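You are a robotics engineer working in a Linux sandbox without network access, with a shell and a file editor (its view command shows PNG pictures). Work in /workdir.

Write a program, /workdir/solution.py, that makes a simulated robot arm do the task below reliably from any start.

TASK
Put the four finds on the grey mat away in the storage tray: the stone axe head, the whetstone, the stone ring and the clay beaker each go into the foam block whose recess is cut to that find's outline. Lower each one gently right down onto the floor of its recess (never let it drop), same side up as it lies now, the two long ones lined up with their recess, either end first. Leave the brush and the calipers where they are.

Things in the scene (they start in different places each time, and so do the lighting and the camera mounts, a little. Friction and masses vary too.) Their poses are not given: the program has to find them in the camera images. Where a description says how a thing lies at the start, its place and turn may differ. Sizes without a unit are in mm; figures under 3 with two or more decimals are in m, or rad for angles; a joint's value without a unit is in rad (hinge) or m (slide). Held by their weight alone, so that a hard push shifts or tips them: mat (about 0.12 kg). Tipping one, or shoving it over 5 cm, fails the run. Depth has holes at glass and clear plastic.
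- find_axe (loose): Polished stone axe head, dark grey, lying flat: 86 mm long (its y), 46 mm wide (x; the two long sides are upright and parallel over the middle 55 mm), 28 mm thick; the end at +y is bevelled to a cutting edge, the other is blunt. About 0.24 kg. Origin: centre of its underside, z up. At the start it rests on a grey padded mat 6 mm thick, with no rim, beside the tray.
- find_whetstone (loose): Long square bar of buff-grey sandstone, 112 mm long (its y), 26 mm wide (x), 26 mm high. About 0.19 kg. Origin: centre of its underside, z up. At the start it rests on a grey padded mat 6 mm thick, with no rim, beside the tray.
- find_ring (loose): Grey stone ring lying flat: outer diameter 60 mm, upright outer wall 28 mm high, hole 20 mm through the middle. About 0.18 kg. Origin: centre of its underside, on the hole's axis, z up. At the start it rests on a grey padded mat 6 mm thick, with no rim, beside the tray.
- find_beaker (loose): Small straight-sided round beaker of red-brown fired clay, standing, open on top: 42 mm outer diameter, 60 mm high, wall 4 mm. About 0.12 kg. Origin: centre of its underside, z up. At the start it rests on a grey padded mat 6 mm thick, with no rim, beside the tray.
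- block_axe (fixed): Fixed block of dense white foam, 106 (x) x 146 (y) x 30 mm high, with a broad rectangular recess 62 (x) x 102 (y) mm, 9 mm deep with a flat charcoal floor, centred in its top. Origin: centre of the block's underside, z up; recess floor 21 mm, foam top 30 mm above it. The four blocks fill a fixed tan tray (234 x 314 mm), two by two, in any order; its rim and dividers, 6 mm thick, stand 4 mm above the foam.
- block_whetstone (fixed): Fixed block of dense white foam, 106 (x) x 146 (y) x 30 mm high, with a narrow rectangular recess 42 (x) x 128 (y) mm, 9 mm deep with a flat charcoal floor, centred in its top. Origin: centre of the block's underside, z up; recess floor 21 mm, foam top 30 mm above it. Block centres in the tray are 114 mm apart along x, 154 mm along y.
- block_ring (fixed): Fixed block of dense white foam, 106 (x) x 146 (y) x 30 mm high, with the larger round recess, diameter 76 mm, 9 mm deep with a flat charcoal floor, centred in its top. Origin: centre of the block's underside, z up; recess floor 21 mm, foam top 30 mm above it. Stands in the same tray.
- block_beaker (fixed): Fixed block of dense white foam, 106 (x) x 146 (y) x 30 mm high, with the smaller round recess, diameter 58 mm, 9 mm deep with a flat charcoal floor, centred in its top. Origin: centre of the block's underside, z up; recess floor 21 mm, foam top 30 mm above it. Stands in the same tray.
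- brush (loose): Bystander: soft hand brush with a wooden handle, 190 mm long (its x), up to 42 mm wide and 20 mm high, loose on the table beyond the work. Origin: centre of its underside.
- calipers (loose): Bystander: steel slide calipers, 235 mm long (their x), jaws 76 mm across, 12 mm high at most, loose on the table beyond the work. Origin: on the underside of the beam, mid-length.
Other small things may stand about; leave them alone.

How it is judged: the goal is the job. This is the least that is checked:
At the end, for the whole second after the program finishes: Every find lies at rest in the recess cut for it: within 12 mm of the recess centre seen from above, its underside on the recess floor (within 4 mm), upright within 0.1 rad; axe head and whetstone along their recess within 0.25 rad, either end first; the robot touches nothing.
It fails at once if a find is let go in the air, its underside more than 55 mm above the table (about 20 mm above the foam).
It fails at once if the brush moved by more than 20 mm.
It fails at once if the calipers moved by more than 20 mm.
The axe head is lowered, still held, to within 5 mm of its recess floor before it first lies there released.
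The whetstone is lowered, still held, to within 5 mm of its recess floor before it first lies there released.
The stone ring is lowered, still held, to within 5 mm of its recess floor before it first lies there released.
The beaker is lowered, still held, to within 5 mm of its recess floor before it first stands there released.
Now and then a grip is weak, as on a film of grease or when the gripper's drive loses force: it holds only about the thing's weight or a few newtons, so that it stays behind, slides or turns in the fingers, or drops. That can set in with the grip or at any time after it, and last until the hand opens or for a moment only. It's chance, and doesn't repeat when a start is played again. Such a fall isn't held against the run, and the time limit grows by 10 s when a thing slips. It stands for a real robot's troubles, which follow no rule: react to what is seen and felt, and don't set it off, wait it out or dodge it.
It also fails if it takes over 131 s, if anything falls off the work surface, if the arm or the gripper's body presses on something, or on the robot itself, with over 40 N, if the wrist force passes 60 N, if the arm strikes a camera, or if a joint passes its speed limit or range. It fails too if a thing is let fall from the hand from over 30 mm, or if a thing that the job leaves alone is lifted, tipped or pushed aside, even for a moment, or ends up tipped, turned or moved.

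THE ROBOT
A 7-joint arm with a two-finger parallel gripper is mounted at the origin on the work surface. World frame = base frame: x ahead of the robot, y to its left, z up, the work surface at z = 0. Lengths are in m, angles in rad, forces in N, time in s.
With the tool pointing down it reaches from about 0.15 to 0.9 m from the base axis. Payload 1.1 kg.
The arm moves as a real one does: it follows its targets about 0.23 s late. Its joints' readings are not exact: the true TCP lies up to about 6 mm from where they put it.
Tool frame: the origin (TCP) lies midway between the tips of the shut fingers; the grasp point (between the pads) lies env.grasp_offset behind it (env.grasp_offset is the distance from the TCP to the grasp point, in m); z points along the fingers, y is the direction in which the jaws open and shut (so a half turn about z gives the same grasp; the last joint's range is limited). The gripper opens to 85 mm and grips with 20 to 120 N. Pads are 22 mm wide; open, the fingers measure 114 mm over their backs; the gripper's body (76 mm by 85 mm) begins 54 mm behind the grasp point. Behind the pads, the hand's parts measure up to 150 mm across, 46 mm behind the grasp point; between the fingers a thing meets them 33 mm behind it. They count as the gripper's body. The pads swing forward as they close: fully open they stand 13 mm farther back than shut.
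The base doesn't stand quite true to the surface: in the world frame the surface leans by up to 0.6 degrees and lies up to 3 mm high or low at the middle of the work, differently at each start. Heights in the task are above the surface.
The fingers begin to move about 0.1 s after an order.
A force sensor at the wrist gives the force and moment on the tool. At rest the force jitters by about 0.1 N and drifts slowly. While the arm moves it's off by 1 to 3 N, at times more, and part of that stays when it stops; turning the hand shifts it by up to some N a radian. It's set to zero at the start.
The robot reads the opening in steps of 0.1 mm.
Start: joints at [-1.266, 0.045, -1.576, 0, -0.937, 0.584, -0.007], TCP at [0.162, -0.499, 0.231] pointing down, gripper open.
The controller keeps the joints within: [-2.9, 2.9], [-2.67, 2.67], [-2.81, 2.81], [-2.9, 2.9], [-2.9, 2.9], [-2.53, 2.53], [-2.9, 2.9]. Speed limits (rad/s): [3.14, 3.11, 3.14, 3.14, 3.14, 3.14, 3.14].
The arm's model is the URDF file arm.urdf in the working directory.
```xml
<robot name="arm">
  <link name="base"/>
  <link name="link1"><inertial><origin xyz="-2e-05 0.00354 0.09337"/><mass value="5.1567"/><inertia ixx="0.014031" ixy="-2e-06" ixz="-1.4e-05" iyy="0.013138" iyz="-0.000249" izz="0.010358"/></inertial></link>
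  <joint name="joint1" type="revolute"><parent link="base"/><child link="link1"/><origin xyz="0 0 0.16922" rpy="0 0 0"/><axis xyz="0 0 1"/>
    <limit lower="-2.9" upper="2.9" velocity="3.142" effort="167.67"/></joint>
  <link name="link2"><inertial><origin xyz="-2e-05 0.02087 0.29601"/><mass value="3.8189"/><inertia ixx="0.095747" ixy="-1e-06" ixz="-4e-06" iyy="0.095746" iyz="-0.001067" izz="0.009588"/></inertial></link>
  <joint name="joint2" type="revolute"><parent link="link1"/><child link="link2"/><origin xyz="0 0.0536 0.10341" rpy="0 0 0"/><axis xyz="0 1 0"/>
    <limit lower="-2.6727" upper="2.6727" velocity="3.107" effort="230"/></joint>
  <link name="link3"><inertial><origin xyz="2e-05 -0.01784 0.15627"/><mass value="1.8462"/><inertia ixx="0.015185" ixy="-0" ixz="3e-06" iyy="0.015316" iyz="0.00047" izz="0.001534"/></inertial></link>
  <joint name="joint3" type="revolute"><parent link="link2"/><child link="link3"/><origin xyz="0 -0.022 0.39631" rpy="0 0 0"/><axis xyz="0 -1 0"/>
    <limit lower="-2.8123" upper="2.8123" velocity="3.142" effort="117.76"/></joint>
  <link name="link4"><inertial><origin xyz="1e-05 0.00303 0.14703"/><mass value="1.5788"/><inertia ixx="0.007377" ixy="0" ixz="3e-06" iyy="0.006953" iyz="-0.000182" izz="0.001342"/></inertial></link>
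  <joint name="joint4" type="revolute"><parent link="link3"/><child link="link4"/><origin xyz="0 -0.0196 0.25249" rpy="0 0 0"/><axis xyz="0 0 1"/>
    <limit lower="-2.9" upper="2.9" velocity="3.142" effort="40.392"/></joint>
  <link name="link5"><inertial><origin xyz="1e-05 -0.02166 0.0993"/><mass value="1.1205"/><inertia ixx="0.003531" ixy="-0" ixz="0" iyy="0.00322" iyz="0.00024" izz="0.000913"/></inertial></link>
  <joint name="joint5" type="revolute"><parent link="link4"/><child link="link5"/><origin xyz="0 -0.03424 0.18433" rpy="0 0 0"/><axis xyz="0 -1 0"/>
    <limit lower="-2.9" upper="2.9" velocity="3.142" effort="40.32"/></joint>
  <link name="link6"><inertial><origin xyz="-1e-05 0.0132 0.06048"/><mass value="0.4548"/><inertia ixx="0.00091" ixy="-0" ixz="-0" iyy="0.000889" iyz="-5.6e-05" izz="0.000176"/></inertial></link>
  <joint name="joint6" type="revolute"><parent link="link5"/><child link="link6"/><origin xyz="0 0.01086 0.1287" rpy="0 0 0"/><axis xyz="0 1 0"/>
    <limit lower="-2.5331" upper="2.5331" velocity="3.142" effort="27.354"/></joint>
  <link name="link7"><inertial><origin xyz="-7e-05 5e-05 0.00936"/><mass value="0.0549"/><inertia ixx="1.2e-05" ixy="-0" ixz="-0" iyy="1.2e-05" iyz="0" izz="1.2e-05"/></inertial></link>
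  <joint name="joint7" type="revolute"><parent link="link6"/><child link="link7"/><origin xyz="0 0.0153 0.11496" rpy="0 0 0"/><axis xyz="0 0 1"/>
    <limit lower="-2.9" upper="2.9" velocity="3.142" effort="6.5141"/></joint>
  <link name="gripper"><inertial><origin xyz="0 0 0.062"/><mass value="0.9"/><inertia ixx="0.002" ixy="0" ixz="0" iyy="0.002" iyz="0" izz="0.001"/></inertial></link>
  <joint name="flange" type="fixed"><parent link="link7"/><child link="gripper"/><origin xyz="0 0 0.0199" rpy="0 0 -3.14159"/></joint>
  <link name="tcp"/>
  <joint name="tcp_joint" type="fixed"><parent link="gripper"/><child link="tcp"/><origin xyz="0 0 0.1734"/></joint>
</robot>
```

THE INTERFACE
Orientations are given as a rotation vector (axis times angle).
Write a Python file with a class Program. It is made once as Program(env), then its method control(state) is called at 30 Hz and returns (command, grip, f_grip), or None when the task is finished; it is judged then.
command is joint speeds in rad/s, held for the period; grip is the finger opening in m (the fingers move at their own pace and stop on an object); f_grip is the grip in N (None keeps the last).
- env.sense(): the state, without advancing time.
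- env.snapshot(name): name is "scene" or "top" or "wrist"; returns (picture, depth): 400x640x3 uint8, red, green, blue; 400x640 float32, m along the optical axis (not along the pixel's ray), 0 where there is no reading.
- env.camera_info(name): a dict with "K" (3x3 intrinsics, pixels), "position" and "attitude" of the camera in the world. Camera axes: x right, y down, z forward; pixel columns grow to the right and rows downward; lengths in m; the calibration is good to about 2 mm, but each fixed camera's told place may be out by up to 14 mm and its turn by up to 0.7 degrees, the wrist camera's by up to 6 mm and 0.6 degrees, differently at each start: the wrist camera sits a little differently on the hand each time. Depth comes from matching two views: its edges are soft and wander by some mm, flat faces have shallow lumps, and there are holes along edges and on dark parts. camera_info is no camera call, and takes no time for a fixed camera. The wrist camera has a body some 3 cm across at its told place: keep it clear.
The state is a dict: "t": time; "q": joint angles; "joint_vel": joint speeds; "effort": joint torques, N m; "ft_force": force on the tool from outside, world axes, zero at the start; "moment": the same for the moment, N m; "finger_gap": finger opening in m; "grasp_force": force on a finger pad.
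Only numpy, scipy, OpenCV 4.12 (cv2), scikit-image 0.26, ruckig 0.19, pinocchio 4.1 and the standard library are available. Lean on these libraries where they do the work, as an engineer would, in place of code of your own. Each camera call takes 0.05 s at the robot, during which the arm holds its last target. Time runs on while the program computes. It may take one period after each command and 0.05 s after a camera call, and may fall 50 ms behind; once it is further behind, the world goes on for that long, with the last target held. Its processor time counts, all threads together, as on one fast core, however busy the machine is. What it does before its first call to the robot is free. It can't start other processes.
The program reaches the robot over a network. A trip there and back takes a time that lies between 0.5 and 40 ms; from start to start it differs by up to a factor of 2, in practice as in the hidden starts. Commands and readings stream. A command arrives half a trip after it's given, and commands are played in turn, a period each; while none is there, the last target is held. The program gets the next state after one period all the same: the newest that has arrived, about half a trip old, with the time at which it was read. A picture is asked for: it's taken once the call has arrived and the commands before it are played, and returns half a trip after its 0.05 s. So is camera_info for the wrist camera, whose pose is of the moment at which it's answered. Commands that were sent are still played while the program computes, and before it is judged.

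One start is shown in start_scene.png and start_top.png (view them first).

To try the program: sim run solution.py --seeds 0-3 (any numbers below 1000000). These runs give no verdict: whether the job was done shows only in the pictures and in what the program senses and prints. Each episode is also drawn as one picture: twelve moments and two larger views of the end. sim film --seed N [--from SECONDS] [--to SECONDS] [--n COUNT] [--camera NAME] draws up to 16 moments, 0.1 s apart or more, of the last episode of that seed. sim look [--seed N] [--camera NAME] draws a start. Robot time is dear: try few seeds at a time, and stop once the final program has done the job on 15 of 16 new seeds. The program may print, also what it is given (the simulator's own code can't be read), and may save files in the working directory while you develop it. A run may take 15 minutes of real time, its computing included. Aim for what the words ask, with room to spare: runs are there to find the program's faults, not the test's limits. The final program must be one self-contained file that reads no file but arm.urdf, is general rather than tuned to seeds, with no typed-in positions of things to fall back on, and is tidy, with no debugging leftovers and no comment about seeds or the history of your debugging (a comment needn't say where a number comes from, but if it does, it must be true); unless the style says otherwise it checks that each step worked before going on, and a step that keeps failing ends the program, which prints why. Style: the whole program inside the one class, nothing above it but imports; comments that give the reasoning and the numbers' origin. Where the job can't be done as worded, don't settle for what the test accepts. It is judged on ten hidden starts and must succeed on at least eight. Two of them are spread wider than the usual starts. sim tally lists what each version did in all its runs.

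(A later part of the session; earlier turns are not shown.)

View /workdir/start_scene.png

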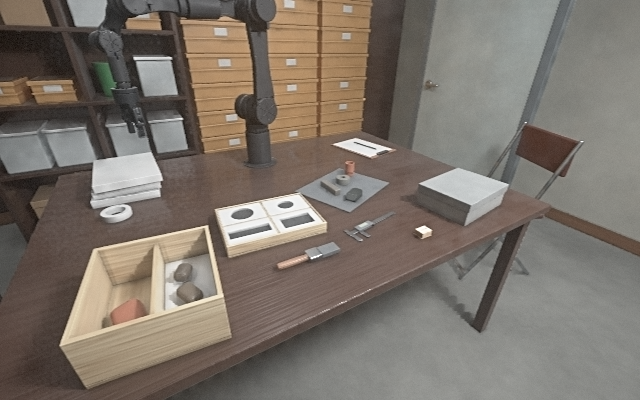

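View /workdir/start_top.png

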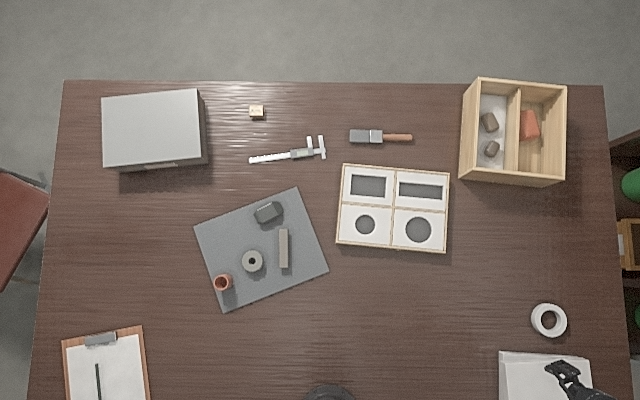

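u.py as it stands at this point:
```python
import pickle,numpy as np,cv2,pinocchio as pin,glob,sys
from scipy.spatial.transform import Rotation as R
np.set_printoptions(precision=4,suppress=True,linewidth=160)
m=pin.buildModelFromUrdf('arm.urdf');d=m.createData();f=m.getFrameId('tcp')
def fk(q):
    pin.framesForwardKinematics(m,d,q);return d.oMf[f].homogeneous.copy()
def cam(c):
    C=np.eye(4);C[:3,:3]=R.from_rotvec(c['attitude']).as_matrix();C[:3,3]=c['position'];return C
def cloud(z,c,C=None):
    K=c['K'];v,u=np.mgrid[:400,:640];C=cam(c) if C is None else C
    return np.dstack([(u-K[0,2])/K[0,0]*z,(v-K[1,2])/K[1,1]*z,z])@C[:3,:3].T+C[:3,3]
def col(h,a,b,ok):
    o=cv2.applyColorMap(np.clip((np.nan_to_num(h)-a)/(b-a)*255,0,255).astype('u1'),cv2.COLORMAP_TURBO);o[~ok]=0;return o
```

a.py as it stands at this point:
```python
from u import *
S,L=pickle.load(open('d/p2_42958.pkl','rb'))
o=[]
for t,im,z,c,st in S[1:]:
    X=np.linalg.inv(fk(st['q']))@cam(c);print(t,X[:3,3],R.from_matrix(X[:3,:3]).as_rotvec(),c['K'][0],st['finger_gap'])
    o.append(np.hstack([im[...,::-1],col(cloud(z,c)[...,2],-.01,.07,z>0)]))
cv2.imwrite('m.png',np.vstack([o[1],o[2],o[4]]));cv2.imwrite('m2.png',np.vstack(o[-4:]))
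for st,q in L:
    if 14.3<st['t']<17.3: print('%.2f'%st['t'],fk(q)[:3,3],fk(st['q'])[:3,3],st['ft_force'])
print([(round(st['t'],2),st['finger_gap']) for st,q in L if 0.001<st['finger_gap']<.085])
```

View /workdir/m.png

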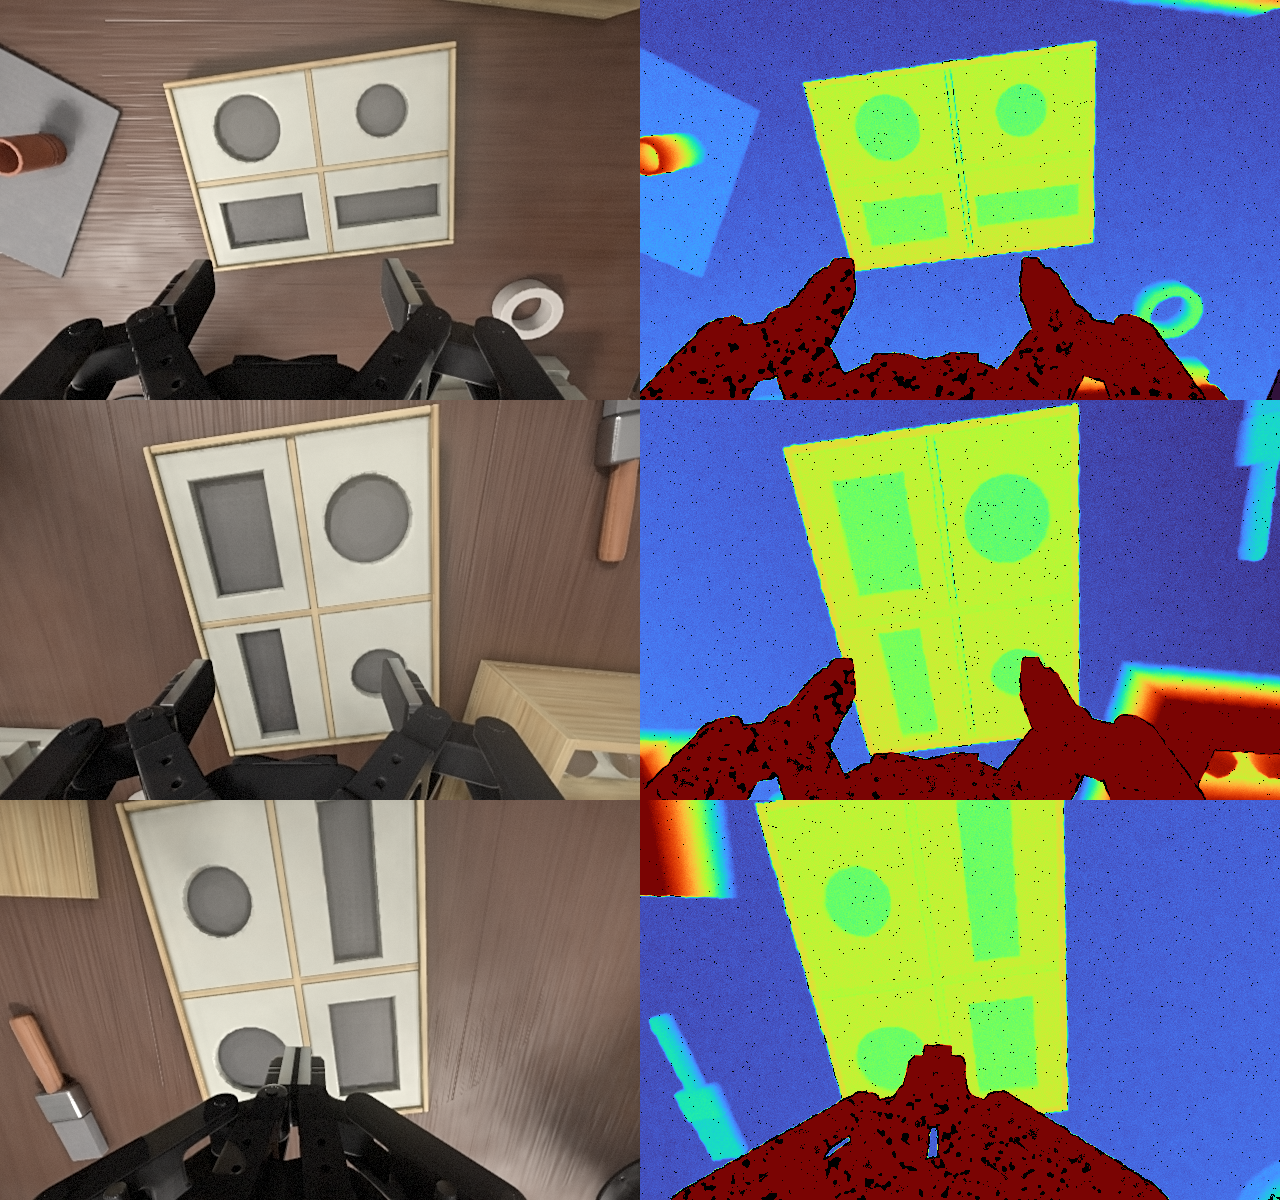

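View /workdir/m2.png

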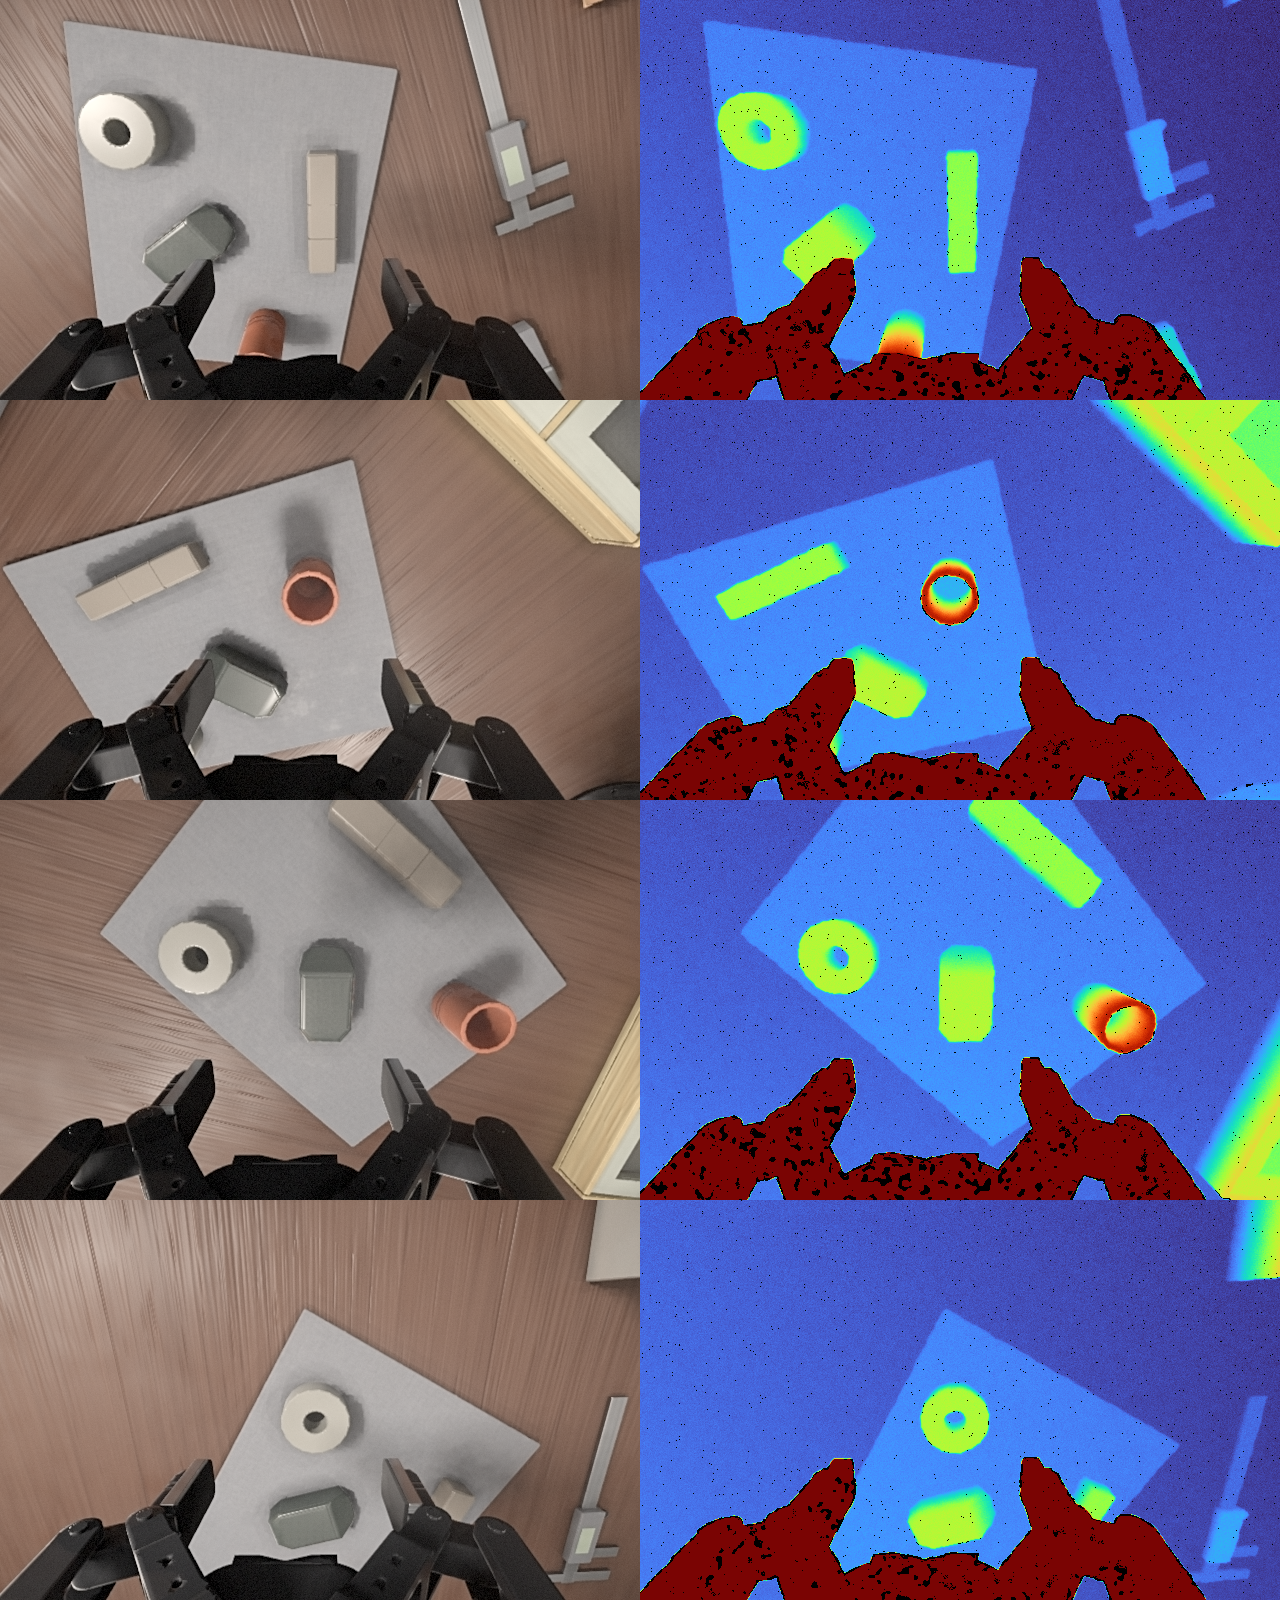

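```bash
cd /workdir; cat > a.py <<'E'
from u import *
o=[]
def scat(P,i,j,ci,cj,s=6000):
    im=np.full((480,480,3),255,'u1')
    for g in np.arange(-.1,.1,.01):
        c=(0,0,255) if abs(g)<1e-6 else (200,200,200)
        cv2.line(im,(int(240+(g-ci)*s),0),(int(240+(g-ci)*s),480),c);cv2.line(im,(0,int(240+(g-cj)*s)),(480,int(240+(g-cj)*s)),c)
    u=(240+(P[:,i]-ci)*s).astype(int);v=(240+(P[:,j]-cj)*s).astype(int);k=(u>=0)&(u<480)&(v>=0)&(v<480);im[v[k],u[k]]=0;return im
for fn in sorted(glob.glob('d/p2*')):
  S,L=pickle.load(open(fn,'rb'));row=[]
  for t,im,z,c,st in S:
    P=cloud(z,c);ok=z>0;Q=P[ok&(abs(P[...,2])<.03)][::5];T=fk(st['q'])
    A=np.c_[Q[:,:2]-T[:2,3],np.ones(len(Q))]; w=np.array([0,0,np.median(Q[:,2])])
    for th in(.015,.008,.004,.003,.002,.002,.002):
        k=abs(A@w-Q[:,2])<th; w=np.linalg.lstsq(A[k],Q[k,2],rcond=None)[0]
    print(t,T[:3,3],'yaw %.2f'%np.arctan2(T[1,0],T[0,0]),w,'sd %.4f'%np.std((A@w-Q[:,2])[k]))
    h=P[...,2]-(P[...,:2]-T[:2,3])@w[:2]-w[2]
    if t in('tray',):
        n,lab=cv2.connectedComponents(cv2.morphologyEx(cv2.medianBlur((ok&(h>.016)&(h<.0255)).astype('u1'),3),cv2.MORPH_OPEN,np.ones((7,7))))
        for i in range(1,n):
            k=(lab==i)&ok
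            if k.sum()>1000: r=cv2.minAreaRect(P[k][:,:2].astype('f4'));print('    ',np.array(r[0]),np.array(r[1]),round(r[2],1),np.median(h[k]).round(4))
    if t in('shut','table'):
        F=cloud(z,c,np.linalg.inv(T)@cam(c))[ok];F=F[(abs(F[:,1])<.03)&(F[:,2]<.012)&(F[:,2]>-.06)&(abs(F[:,0])<.04)]
        G=F[(F[:,2]>-.028)&(F[:,2]<-.008)]
        print('   fingers',np.median(G[:,0]),np.percentile(G[:,1],[2,98]).mean(),np.percentile(F[F[:,2]>-.028,2],[95,99,99.9]))
        if t=='shut':row+=[scat(F,1,2,0,-.02),scat(F,0,2,0,-.02)]
    if t=='find':
        F=cloud(z,c,np.linalg.inv(T)@cam(c))[ok];F=F[(abs(F[:,1])<.035)&(F[:,2]>.04)&(F[:,2]<.13)&(abs(F[:,0])<.07)]
        if fn.endswith('58.pkl'):o.append(np.vstack([scat(F[F[:,2]<.112],0,1,0,0,3600),scat(F[abs(F[:,1])<.008],0,2,0,.08,3600)]))
  globals().setdefault('rows',[]).extend(row)
cv2.imwrite('m.png',np.vstack([np.hstack(rows),np.hstack(o[-4:])]))
E
python a.py
```

View /workdir/m.png

```text
top [ 0.1614 -0.4991  0.2306] yaw -1.26 [-0.0118  0.01   -0.0034] sd 0.0011
start [ 0.1614 -0.4991  0.2306] yaw -1.26 [-0.0071  0.0025  0.0013] sd 0.0008
tray [ 0.4801 -0.296   0.2308] yaw -0.00 [-0.0116  0.0007 -0.0018] sd 0.0008
     [ 0.2719 -0.62  ] [0.0975 0.0775] 48.6 0.0232
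tray [ 0.4802 -0.2958  0.151 ] yaw 1.57 [-0.0092 -0.0068 -0.0021] sd 0.0007
     [ 0.7634 -0.1987] [0.0269 0.1395] 18.5 0.0189
tray [ 0.4803 -0.2958  0.1507] yaw -1.57 [-0.0042  0.0028 -0.0019] sd 0.0007
     [ 0.7758 -0.196 ] [0.0449 0.1373] 6.6 0.0191
shut [ 0.4805 -0.2958  0.1507] yaw -1.57 [-0.0042  0.0028 -0.0019] sd 0.0007
   fingers 0.008578116502140014 -0.004388149500749283 [-0.0052  0.006   0.0099]
table [ 0.3204 -0.2958  0.1005] yaw -0.00 [-0.0117  0.0001  0.0003] sd 0.0006
   fingers 0.008736834298332621 -0.004308191409712997 [-0.0038  0.0066  0.0112]
table [ 0.3205 -0.2964  0.0211] yaw 0.00 [-0.012   0.0005 -0.0001] sd 0.0006
   fingers 0.00822218760861975 -0.004238809612691829 [0.0061 0.0107 0.0119]
find [ 0.7454 -0.0828  0.121 ] yaw -1.26 [-0.0055  0.0041 -0.0056] sd 0.0007
find [0.6009 0.1504 0.1207] yaw 1.19 [-0.0253 -0.0054 -0.0006] sd 0.0011
find [0.4979 0.0475 0.1206] yaw -0.79 [-0.0107  0.023   0.0001] sd 0.0011
find [0.4733 0.1668 0.1206] yaw 0.28 [-0.0115  0.001  -0.0018] sd 0.0007
find [0.4784 0.2767 0.1207] yaw 1.56 [-0.0093 -0.0047 -0.0023] sd 0.0007
top [ 0.1614 -0.4991  0.2306] yaw -1.26 [0.006  0.0096 0.0045] sd 0.0011
start [ 0.1614 -0.4991  0.2306] yaw -1.26 [-0.0033  0.005  -0.0095] sd 0.0008
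tray [0.5121 0.1891 0.2309] yaw -0.00 [ 0.0017  0.0025 -0.0044] sd 0.0008
tray [0.5114 0.189  0.1509] yaw 1.57 [ 0.0088  0.0054 -0.0046] sd 0.0007
tray [0.5114 0.189  0.1507] yaw -1.57 [-0.001   0.0092 -0.0045] sd 0.0007
shut [0.5117 0.1889 0.1507] yaw -1.57 [-0.0009  0.0093 -0.0045] sd 0.0007
   fingers 0.0063069451266181825 0.0004557961717353218 [-0.0041  0.0056  0.0102]
table [0.3516 0.1889 0.1005] yaw -0.00 [ 0.0019  0.0029 -0.0037] sd 0.0006
   fingers 0.00660783666817686 0.0003568526456410757 [-0.0029  0.0068  0.0107]
table [0.3519 0.1891 0.021 ] yaw 0.00 [ 0.0017  0.0028 -0.004 ] sd 0.0006
   fingers 0.030364405057117544 0.00042201512392012544 [-0.0053  0.006   0.0111]
find [ 0.5571 -0.2371  0.1208] yaw -0.77 [-0.0012  0.0036 -0.0078] sd 0.0007
find [ 0.5222 -0.1205  0.1206] yaw -1.54 [ 0.0008 -0.0063 -0.0052] sd 0.0011
find [ 0.5255 -0.335   0.1208] yaw -1.26 [-0.0021  0.0061 -0.0087] sd 0.0007
find [ 0.4305 -0.3089  0.1204] yaw -1.21 [ 0.0079  0.0158 -0.0051] sd 0.0010
```

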